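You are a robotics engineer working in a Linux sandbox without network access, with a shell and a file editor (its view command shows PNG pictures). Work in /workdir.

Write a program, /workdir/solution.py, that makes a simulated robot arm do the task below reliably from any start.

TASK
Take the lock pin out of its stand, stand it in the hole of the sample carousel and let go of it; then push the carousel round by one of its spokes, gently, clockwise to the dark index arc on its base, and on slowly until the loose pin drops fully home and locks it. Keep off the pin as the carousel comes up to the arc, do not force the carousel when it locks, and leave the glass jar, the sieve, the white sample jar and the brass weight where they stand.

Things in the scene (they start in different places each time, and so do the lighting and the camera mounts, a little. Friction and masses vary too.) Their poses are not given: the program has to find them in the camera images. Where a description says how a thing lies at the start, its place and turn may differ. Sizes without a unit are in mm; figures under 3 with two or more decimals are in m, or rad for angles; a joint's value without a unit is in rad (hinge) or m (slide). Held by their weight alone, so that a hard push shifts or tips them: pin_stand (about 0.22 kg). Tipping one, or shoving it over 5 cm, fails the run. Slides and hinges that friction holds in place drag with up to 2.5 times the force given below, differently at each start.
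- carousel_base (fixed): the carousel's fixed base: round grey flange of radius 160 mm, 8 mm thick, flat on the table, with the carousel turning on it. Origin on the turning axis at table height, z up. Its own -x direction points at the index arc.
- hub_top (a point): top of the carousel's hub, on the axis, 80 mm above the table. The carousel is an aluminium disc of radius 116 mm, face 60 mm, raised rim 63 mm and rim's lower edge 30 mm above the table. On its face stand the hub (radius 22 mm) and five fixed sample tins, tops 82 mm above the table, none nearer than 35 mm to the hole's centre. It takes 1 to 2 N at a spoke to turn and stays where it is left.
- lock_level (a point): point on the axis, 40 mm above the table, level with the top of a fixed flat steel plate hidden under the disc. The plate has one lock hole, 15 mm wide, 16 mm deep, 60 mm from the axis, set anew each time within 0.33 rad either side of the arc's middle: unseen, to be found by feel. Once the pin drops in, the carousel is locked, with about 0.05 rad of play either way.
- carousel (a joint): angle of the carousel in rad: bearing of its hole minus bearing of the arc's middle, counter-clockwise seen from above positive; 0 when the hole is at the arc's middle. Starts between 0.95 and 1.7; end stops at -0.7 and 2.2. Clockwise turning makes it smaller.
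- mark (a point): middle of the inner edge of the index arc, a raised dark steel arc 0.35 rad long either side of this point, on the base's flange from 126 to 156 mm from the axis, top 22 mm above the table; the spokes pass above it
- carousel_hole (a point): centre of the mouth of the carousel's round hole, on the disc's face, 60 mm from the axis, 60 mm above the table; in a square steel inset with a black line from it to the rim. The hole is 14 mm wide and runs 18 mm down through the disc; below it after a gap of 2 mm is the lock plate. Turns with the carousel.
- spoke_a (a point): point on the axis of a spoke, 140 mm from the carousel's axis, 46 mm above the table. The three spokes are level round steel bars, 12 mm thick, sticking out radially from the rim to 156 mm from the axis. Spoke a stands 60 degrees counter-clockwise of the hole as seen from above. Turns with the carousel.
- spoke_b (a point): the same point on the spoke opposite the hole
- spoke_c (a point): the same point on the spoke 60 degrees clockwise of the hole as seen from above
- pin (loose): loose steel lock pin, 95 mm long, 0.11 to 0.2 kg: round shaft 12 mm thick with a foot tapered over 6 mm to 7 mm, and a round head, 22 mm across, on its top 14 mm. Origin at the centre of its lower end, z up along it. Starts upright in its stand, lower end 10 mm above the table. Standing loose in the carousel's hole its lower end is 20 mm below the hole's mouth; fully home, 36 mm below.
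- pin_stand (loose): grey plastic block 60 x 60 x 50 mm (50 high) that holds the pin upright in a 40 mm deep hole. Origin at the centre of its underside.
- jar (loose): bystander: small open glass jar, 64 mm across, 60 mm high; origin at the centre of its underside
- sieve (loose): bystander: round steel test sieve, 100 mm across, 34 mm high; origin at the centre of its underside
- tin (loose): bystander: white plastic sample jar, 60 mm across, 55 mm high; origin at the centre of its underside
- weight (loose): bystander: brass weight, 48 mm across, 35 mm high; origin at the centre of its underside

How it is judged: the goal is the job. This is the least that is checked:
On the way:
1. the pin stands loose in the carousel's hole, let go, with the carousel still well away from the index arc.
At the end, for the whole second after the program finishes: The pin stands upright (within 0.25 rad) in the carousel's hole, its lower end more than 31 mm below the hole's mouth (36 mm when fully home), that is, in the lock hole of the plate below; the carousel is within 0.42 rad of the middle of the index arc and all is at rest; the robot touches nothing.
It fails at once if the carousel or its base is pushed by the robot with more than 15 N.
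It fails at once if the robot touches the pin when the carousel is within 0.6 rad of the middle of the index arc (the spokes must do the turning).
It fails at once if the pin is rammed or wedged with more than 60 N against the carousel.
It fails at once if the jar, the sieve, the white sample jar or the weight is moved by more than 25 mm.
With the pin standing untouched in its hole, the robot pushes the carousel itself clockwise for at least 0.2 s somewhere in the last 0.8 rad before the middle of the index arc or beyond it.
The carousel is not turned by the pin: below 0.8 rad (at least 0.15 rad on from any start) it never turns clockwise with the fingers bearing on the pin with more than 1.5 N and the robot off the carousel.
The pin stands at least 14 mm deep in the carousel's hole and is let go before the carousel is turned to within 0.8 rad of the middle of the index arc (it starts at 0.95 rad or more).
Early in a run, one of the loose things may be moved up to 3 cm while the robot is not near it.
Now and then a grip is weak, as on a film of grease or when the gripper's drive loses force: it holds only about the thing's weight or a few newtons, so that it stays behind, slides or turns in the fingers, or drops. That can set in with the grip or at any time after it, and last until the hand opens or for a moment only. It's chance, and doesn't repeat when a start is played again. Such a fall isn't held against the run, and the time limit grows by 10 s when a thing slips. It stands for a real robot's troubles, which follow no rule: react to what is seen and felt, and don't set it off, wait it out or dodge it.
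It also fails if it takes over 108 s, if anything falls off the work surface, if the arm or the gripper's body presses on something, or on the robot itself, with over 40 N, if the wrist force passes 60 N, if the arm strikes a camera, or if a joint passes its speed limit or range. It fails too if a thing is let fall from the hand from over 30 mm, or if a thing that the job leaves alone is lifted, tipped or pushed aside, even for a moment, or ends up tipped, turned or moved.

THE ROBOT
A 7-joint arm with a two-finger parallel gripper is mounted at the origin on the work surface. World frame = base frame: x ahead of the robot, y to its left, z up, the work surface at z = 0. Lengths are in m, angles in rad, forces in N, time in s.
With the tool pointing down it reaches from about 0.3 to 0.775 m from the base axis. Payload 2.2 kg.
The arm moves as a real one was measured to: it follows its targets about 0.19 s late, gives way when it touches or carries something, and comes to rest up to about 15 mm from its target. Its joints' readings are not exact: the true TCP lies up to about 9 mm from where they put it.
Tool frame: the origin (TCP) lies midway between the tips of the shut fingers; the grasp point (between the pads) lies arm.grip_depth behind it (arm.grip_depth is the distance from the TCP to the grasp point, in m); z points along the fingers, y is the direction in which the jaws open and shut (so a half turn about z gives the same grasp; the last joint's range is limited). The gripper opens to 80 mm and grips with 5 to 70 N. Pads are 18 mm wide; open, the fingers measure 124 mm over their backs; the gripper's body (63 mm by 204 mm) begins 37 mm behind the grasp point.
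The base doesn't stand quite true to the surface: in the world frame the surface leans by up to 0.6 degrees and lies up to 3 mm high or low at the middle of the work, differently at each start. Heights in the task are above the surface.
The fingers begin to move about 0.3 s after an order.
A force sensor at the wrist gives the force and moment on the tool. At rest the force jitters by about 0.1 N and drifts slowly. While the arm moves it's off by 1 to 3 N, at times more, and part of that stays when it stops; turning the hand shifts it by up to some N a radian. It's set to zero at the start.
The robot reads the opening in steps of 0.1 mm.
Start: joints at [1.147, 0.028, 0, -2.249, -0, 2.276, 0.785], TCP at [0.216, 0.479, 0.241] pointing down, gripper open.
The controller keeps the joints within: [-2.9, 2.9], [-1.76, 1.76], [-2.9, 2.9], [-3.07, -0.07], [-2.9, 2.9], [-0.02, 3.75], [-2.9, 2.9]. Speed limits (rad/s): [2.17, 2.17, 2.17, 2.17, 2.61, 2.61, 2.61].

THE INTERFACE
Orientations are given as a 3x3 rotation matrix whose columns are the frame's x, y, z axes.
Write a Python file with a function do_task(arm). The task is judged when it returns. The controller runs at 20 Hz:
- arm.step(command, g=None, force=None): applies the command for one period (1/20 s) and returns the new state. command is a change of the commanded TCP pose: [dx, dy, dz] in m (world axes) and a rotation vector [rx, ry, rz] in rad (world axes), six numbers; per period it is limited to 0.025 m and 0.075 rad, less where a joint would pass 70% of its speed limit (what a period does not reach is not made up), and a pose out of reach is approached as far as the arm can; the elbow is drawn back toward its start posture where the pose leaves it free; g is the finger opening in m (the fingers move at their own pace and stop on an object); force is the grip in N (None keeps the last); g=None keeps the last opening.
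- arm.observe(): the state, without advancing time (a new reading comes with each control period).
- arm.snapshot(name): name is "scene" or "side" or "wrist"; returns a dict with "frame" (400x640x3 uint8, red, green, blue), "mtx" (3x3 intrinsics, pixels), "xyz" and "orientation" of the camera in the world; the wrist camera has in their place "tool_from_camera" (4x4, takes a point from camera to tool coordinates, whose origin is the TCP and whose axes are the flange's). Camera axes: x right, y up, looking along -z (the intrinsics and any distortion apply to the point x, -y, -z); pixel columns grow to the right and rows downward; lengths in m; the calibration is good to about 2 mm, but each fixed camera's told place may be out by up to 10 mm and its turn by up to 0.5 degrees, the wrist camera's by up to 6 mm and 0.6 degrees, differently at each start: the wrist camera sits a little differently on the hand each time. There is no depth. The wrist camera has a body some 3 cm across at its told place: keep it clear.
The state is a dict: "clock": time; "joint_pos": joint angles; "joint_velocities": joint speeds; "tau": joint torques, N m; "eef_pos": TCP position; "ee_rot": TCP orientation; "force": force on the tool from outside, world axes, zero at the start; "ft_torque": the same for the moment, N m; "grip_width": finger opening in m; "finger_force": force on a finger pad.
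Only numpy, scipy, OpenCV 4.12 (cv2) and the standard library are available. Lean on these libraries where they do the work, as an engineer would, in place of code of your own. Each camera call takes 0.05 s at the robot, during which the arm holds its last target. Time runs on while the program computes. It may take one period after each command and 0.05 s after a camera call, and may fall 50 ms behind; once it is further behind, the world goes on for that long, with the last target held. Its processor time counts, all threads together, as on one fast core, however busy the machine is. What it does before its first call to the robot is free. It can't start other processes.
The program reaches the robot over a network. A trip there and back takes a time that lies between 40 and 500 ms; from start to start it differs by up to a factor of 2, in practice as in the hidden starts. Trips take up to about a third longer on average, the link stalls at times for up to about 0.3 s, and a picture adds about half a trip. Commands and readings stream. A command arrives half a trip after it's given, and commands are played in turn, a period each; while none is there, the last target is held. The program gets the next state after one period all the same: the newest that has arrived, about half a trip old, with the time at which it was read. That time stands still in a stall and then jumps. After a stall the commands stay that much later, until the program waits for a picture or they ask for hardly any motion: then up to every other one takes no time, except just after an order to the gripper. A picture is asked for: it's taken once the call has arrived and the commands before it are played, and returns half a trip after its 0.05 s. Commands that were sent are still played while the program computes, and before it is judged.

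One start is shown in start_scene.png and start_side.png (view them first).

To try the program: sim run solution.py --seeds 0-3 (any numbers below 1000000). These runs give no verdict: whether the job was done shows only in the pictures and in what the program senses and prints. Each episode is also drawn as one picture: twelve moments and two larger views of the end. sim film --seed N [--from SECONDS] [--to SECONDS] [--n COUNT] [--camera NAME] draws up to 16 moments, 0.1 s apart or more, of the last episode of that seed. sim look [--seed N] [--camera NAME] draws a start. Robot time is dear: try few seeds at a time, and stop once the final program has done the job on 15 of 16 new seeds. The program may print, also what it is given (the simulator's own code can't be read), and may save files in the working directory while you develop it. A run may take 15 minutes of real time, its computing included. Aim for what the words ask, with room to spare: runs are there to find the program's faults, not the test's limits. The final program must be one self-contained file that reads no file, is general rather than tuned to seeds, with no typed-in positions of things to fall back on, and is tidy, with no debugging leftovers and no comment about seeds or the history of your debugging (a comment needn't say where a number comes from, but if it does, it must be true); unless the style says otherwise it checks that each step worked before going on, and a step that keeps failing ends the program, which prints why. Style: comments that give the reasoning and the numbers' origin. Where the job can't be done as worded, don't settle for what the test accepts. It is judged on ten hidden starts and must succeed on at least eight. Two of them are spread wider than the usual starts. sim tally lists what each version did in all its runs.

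View /workdir/start_scene.png

View /workdir/start_side.png

```bash
cd /workdir; ls -la; sim --help; sim run --help; sim look --help; sim film --help; python3 -V; nproc
```

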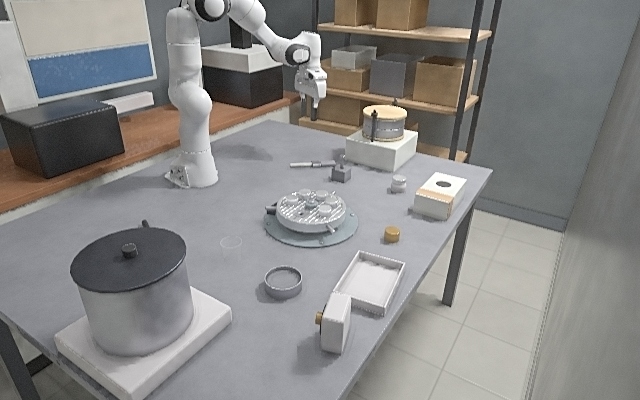

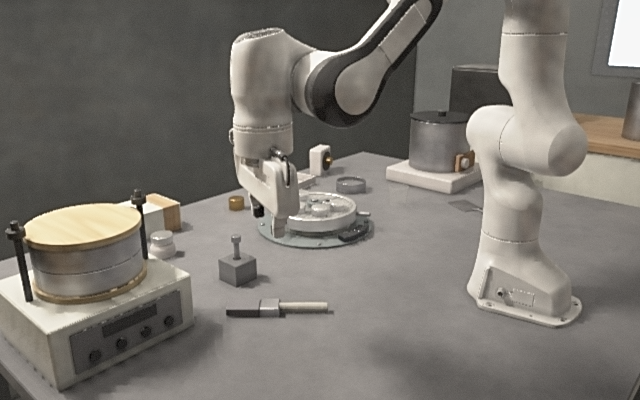

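```text
total 700
drwxr-xr-x  3 agent agent   4096 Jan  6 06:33 .
drwxr-xr-x 23 root  root    4096 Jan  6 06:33 ..
drwxr-xr-x  2 agent agent   4096 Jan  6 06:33 pics
-rw-r--r--  1 agent agent 357293 Jan  1  1970 start_scene.png
-rw-r--r--  1 agent agent 340030 Jan  1  1970 start_side.png
usage: sim [-h] {run,look,film,tally} ...

positional arguments:
  {run,look,film,tally}

options:
  -h, --help            show this help message and exit
usage: sim run [-h] [--seeds SEEDS] [--film] program

positional arguments:
  program

options:
  -h, --help     show this help message and exit
  --seeds SEEDS
  --film
usage: sim look [-h] [--seed SEED] [--camera CAMERA]

options:
  -h, --help       show this help message and exit
  --seed SEED
  --camera CAMERA
usage: sim film [-h] [--seed SEED] [--from START] [--to STOP] [--n N]
                [--camera CAMERA]

options:
  -h, --help       show this help message and exit
  --seed SEED
  --from START
  --to STOP
  --n N
  --camera CAMERA
Python 3.13.15
4
```

```bash
cd /workdir; for s in 1 2 3; do sim look --seed $s; done; sim look --seed 1 --camera wrist; ls pics; python3 -c "import matplotlib" ; pip list 2>/dev/null
```

```text
picture: /workdir/pics/look_1.png
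picture: /workdir/pics/look_2.png
picture: /workdir/pics/look_3.png
picture: /workdir/pics/look_4.png
look_1.png
look_2.png
look_3.png
look_4.png
Traceback (most recent call last):
  File "<string>", line 1, in <module>
    import matplotlib
ModuleNotFoundError: No module named 'matplotlib'
```

View /workdir/pics/look_1.png

View /workdir/pics/look_2.png

View /workdir/pics/look_3.png

View /workdir/pics/look_4.png

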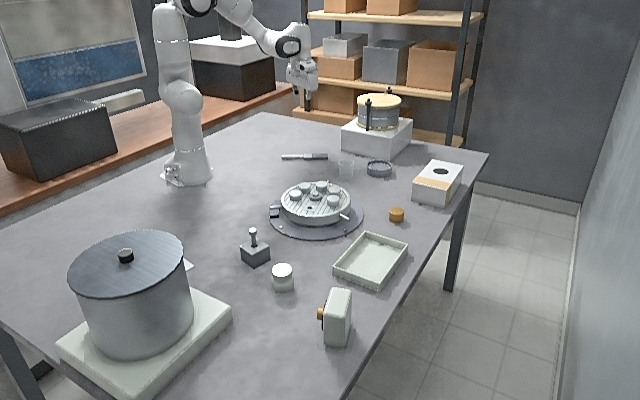

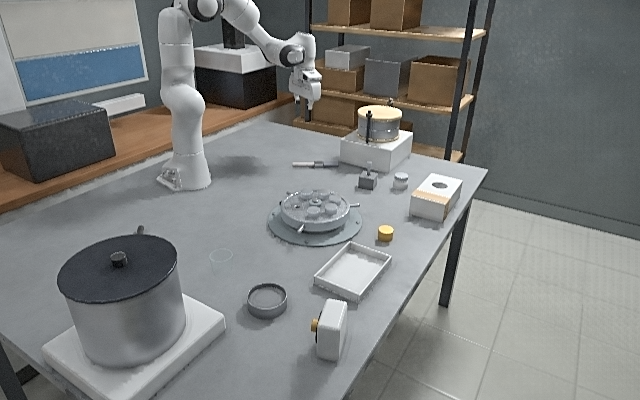

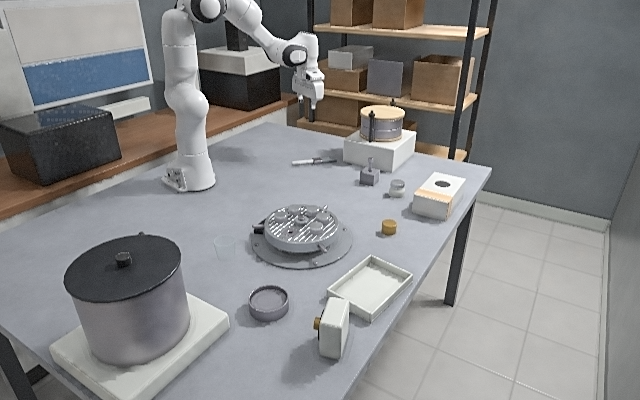

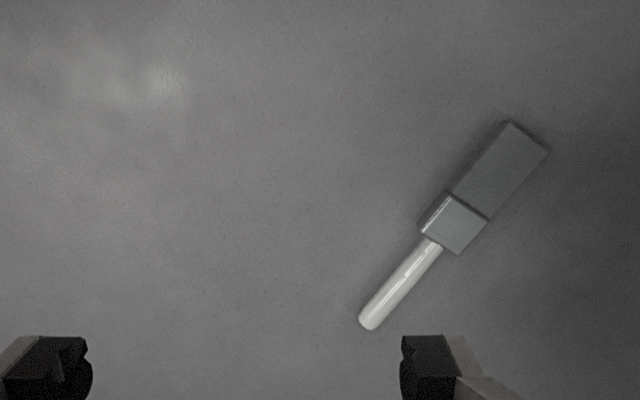

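```bash
cd /workdir; mkdir -p d; cat > probe1.py <<'E'
import numpy as np, cv2, pickle, time
from scipy.spatial.transform import Rotation as Rot
np.set_printoptions(precision=4,suppress=True,linewidth=150)
def do_task(arm):
    s=arm.observe(); print(s, arm.grip_depth, [a for a in dir(arm) if a[0]!='_'])
    out=[];log=[]
    def snap(n):
        d=arm.snapshot(n); d['state']=arm.observe(); d['name']=n; out.append(d)
        return d
    for n in ('scene','side','wrist'):
        d=snap(n); print(n,{k:v for k,v in d.items() if k not in('frame','state')}, d['state']['clock'])
    P=[np.array(s['eef_pos']),np.array(s['ee_rot'])]
    def go(p,yaw,T,wait=1.0):
        R=Rot.from_euler('z',yaw).as_matrix()@np.diag([1,-1,-1.])
        dp=np.array(p)-P[0]; dr=Rot.from_matrix(R@P[1].T).as_rotvec(); n=int(T*20)
        u=np.linspace(0,1,n+1); u=np.diff(u*u*(3-2*u))
        for k in list(u)+[0]*int(wait*20):
            s=arm.step(np.r_[dp*k,dr*k]); P[0]=P[0]+dp*k; log.append((P[0].copy(),s))
        P[1]=R
        print(p,s['clock'],s['eef_pos']-P[0],Rot.from_matrix(s['ee_rot']@R.T).as_rotvec(),s['force'])
    go([.42,.2,.36],0,2.5); snap('wrist')
    go([.45,0,.36],0,1.5); snap('wrist'); snap('scene'); snap('side')
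    go([.42,-.2,.36],0,1.5); snap('wrist')
    go([.48,0,.2],0,1.5); snap('wrist')
    for i in range(20): arm.step(np.zeros(6),g=0.0)
    snap('wrist')
    pickle.dump((out,log),open('d/p1_%d.pkl'%(time.time()*10%1e8),'wb'))
E
sim run probe1.py --seeds 0-2; ls d
```

```text
seed 0: ran (15.59 s)
  peaks (forces smoothed over 0.04 s; joint_speed as a share of its limit): {'wrist_N': 0.89, 'joint_speed': 0.17}
  printed:
    {'clock': 0.0, 'joint_pos': array([ 1.1469,  0.0278,  0.0001, -2.2487,  0.    ,  2.2762,  0.7854]), 'joint_velocities': array([-0.0015, -0.0007, -0.001 ,  0.0002,  0.0006,  0.0018,  0.0005]), 'tau': array([ -0.125 , -29.2254,  -0.0234,  20.7946,   0.4695,   2.2683,   0.0982]), 'eef_pos': array([0.2159, 0.4785, 0.2411]), 'ee_rot': array([[ 0.4112,  0.9115, -0.0001],
           [ 0.9115, -0.4112, -0.0003],
           [-0.0003, -0.    , -1.    ]]), 'force': array([0., 0., 0.]), 'ft_torque': array([-0.0039, -0.0025, -0.0058]), 'finger_force': 0.0, 'grip_width': 0.080475} 0.0088 ['IKError', 'grip_depth', 'observe', 'snapshot', 'step']
    scene {'mtx': array([[418.8759,   0.    , 316.5066],
           [  0.    , 418.8759, 197.8924],
           [  0.    ,   0.    ,   1.    ]]), 'xyz': array([ 1.2254, -1.0506,  0.742 ]), 'orientation': array([[ 0.8402, -0.2582,  0.4768],
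           [ 0.5422,  0.3888, -0.7449],
           [ 0.007 ,  0.8844,  0.4667]]), 'name': 'scene'} 0.1583
    side {'mtx': array([[528.7302,   0.    , 313.638 ],
           [  0.    , 528.7302, 200.0932],
           [  0.    ,   0.    ,   1.    ]]), 'xyz': array([-0.3648,  0.9894,  0.5613]), 'orientation': array([[-0.7299,  0.2293, -0.6439],
           [-0.6835, -0.2578,  0.683 ],
           [-0.0093,  0.9386,  0.3449]]), 'name': 'side'} 0.3917
    wrist {'mtx': array([[428.9275,   0.    , 316.5269],
           [  0.    , 428.9275, 201.0365],
           [  0.    ,   0.    ,   1.    ]]), 'tool_from_camera': array([[-0.0008,  0.9418,  0.3362,  0.0728],
           [ 1.    ,  0.0009, -0.0002,  0.0152],
           [-0.0005,  0.3362, -0.9418, -0.0907],
           [ 0.    ,  0.    ,  0.    ,  1.    ]]), 'name': 'wrist'} 0.6
    [0.42, 0.2, 0.36] 4.1 [ 0.0001 -0.0003 -0.0044] [ 0.0042 -0.0085  0.009 ] [ 4.7433 -4.5956 -0.1543]
    [0.45, 0, 0.36] 6.8333 [ 0.0024 -0.0003 -0.0017] [-0.011  -0.0057 -0.0096] [ 4.8969 -4.6317 -0.1701]
    [0.42, -0.2, 0.36] 10.0 [-0.0034  0.0015 -0.0026] [-0.0115  0.0021 -0.0083] [ 5.0116 -5.1989  0.1133]
    [0.48, 0, 0.2] 12.7833 [-0.0052 -0.0024 -0.0018] [-0.0087  0.0184  0.0131] [ 5.0336 -4.4959 -0.0555]
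seed 1: ran (16.32 s)
  peaks (forces smoothed over 0.04 s; joint_speed as a share of its limit): {'wrist_N': 0.86, 'joint_speed': 0.17}
  printed:
    {'clock': 0.0, 'joint_pos': array([ 1.1469,  0.0278,  0.0001, -2.2487,  0.    ,  2.2762,  0.7854]), 'joint_velocities': array([-0.0013,  0.0003,  0.0015,  0.0017,  0.0011,  0.0015,  0.0006]), 'tau': array([ -0.2706, -28.9779,  -0.1458,  20.9501,   0.5209,   2.3044,   0.0971]), 'eef_pos': array([0.2159, 0.4785, 0.2411]), 'ee_rot': array([[ 0.4112,  0.9115, -0.0001],
           [ 0.9115, -0.4112, -0.0003],
           [-0.0003, -0.    , -1.    ]]), 'force': array([0., 0., 0.]), 'ft_torque': array([ 0.0057, -0.0131,  0.0039]), 'finger_force': 0.0, 'grip_width': 0.080475} 0.0088 ['IKError', 'grip_depth', 'observe', 'snapshot', 'step']
    scene {'mtx': array([[418.8759,   0.    , 316.5066],
           [  0.    , 418.8759, 197.8924],
           [  0.    ,   0.    ,   1.    ]]), 'xyz': array([ 1.2173, -1.0241,  0.737 ]), 'orientation': array([[ 0.8535, -0.2374,  0.4638],
           [ 0.5205,  0.4279, -0.7389],
           [-0.0231,  0.8721,  0.4888]]), 'name': 'scene'} 0.225
    side {'mtx': array([[528.7302,   0.    , 313.638 ],
           [  0.    , 528.7302, 200.0932],
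           [  0.    ,   0.    ,   1.    ]]), 'xyz': array([-0.3437,  0.9899,  0.5561]), 'orientation': array([[-0.7403,  0.23  , -0.6317],
           [-0.6722, -0.2462,  0.6982],
           [ 0.0051,  0.9415,  0.3369]]), 'name': 'side'} 0.5167
    wrist {'mtx': array([[428.9275,   0.    , 316.5269],
           [  0.    , 428.9275, 201.0365],
           [  0.    ,   0.    ,   1.    ]]), 'tool_from_camera': array([[-0.0008,  0.9418,  0.3362,  0.0728],
           [ 1.    ,  0.0009, -0.0002,  0.0152],
           [-0.0005,  0.3362, -0.9418, -0.0907],
           [ 0.    ,  0.    ,  0.    ,  1.    ]]), 'name': 'wrist'} 0.8083
    [0.42, 0.2, 0.36] 4.3083 [ 0.0001 -0.0001 -0.0044] [ 0.005  -0.0081  0.0094] [-4.6455  0.0525 -0.3592]
    [0.45, 0, 0.36] 7.1167 [ 0.0024 -0.     -0.0018] [-0.0096 -0.0054 -0.0099] [-4.6938  0.1433  0.1233]
    [0.42, -0.2, 0.36] 10.525 [-0.0034  0.0015 -0.0026] [-0.0116  0.0022 -0.0083] [-4.5778 -0.1125  0.1663]
    [0.48, 0, 0.2] 13.3333 [-0.0052 -0.0024 -0.0018] [-0.0087  0.0184  0.0131] [-4.5727 -0.0091  0.334 ]
seed 2: ran (15.82 s)
  peaks (forces smoothed over 0.04 s; joint_speed as a share of its limit): {'wrist_N': 0.9, 'joint_speed': 0.17}
  printed:
    {'clock': 0.0, 'joint_pos': array([ 1.1469,  0.0278,  0.0001, -2.2487, -0.    ,  2.2762,  0.7854]), 'joint_velocities': array([ 0.0009,  0.0004,  0.0007, -0.0013,  0.0008,  0.0001,  0.0001]), 'tau': array([ -0.0886, -29.2657,  -0.0399,  20.7722,   0.4825,   2.2681,   0.042 ]), 'eef_pos': array([0.2159, 0.4785, 0.2411]), 'ee_rot': array([[ 0.4112,  0.9115, -0.0001],
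           [ 0.9115, -0.4112, -0.0003],
           [-0.0003,  0.    , -1.    ]]), 'force': array([0., 0., 0.]), 'ft_torque': array([ 0.0014,  0.0075, -0.0041]), 'finger_force': 0.0, 'grip_width': 0.080475} 0.0088 ['IKError', 'grip_depth', 'observe', 'snapshot', 'step']
    scene {'mtx': array([[418.8759,   0.    , 316.5066],
           [  0.    , 418.8759, 197.8924],
           [  0.    ,   0.    ,   1.    ]]), 'xyz': array([ 1.1953, -1.0221,  0.7293]), 'orientation': array([[ 0.8496, -0.2582,  0.46  ],
           [ 0.5271,  0.382 , -0.7591],
           [ 0.0203,  0.8874,  0.4606]]), 'name': 'scene'} 0.1833
    side {'mtx': array([[528.7302,   0.    , 313.638 ],
           [  0.    , 528.7302, 200.0932],
           [  0.    ,   0.    ,   1.    ]]), 'xyz': array([-0.3632,  0.999 ,  0.5628]), 'orientation': array([[-0.7234,  0.2318, -0.6504],
           [-0.6904, -0.2311,  0.6855],
           [ 0.0086,  0.9449,  0.3272]]), 'name': 'side'} 0.4333
    wrist {'mtx': array([[428.9275,   0.    , 316.5269],
           [  0.    , 428.9275, 201.0365],
           [  0.    ,   0.    ,   1.    ]]), 'tool_from_camera': array([[-0.0008,  0.9418,  0.3362,  0.0728],
           [ 1.    ,  0.0009, -0.0002,  0.0151],
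           [-0.0005,  0.3362, -0.9418, -0.0907],
           [ 0.    ,  0.    ,  0.    ,  1.    ]]), 'name': 'wrist'} 0.6833
    [0.42, 0.2, 0.36] 4.1833 [ 0.0001 -0.0002 -0.0044] [ 0.0045 -0.0083  0.0091] [-1.5929 -1.2006  0.5366]
    [0.45, 0, 0.36] 6.9417 [ 0.0024 -0.0002 -0.0018] [-0.0104 -0.0055 -0.0098] [-1.285  -0.8843  0.0567]
    [0.42, -0.2, 0.36] 10.1917 [-0.0034  0.0014 -0.0026] [-0.012   0.0024 -0.0083] [-1.5579 -1.2469 -0.2081]
    [0.48, 0, 0.2] 12.9417 [-0.0052 -0.0024 -0.0018] [-0.0086  0.0184  0.013 ] [-1.3979 -1.3634  0.2093]
seed 0 drawn, picture: /workdir/pics/film_3_0.png
seed 1 drawn, picture: /workdir/pics/film_3_1.png
seed 2 drawn, picture: /workdir/pics/film_3_2.png
3 run
p1_92172873.pkl
p1_92172882.pkl
```

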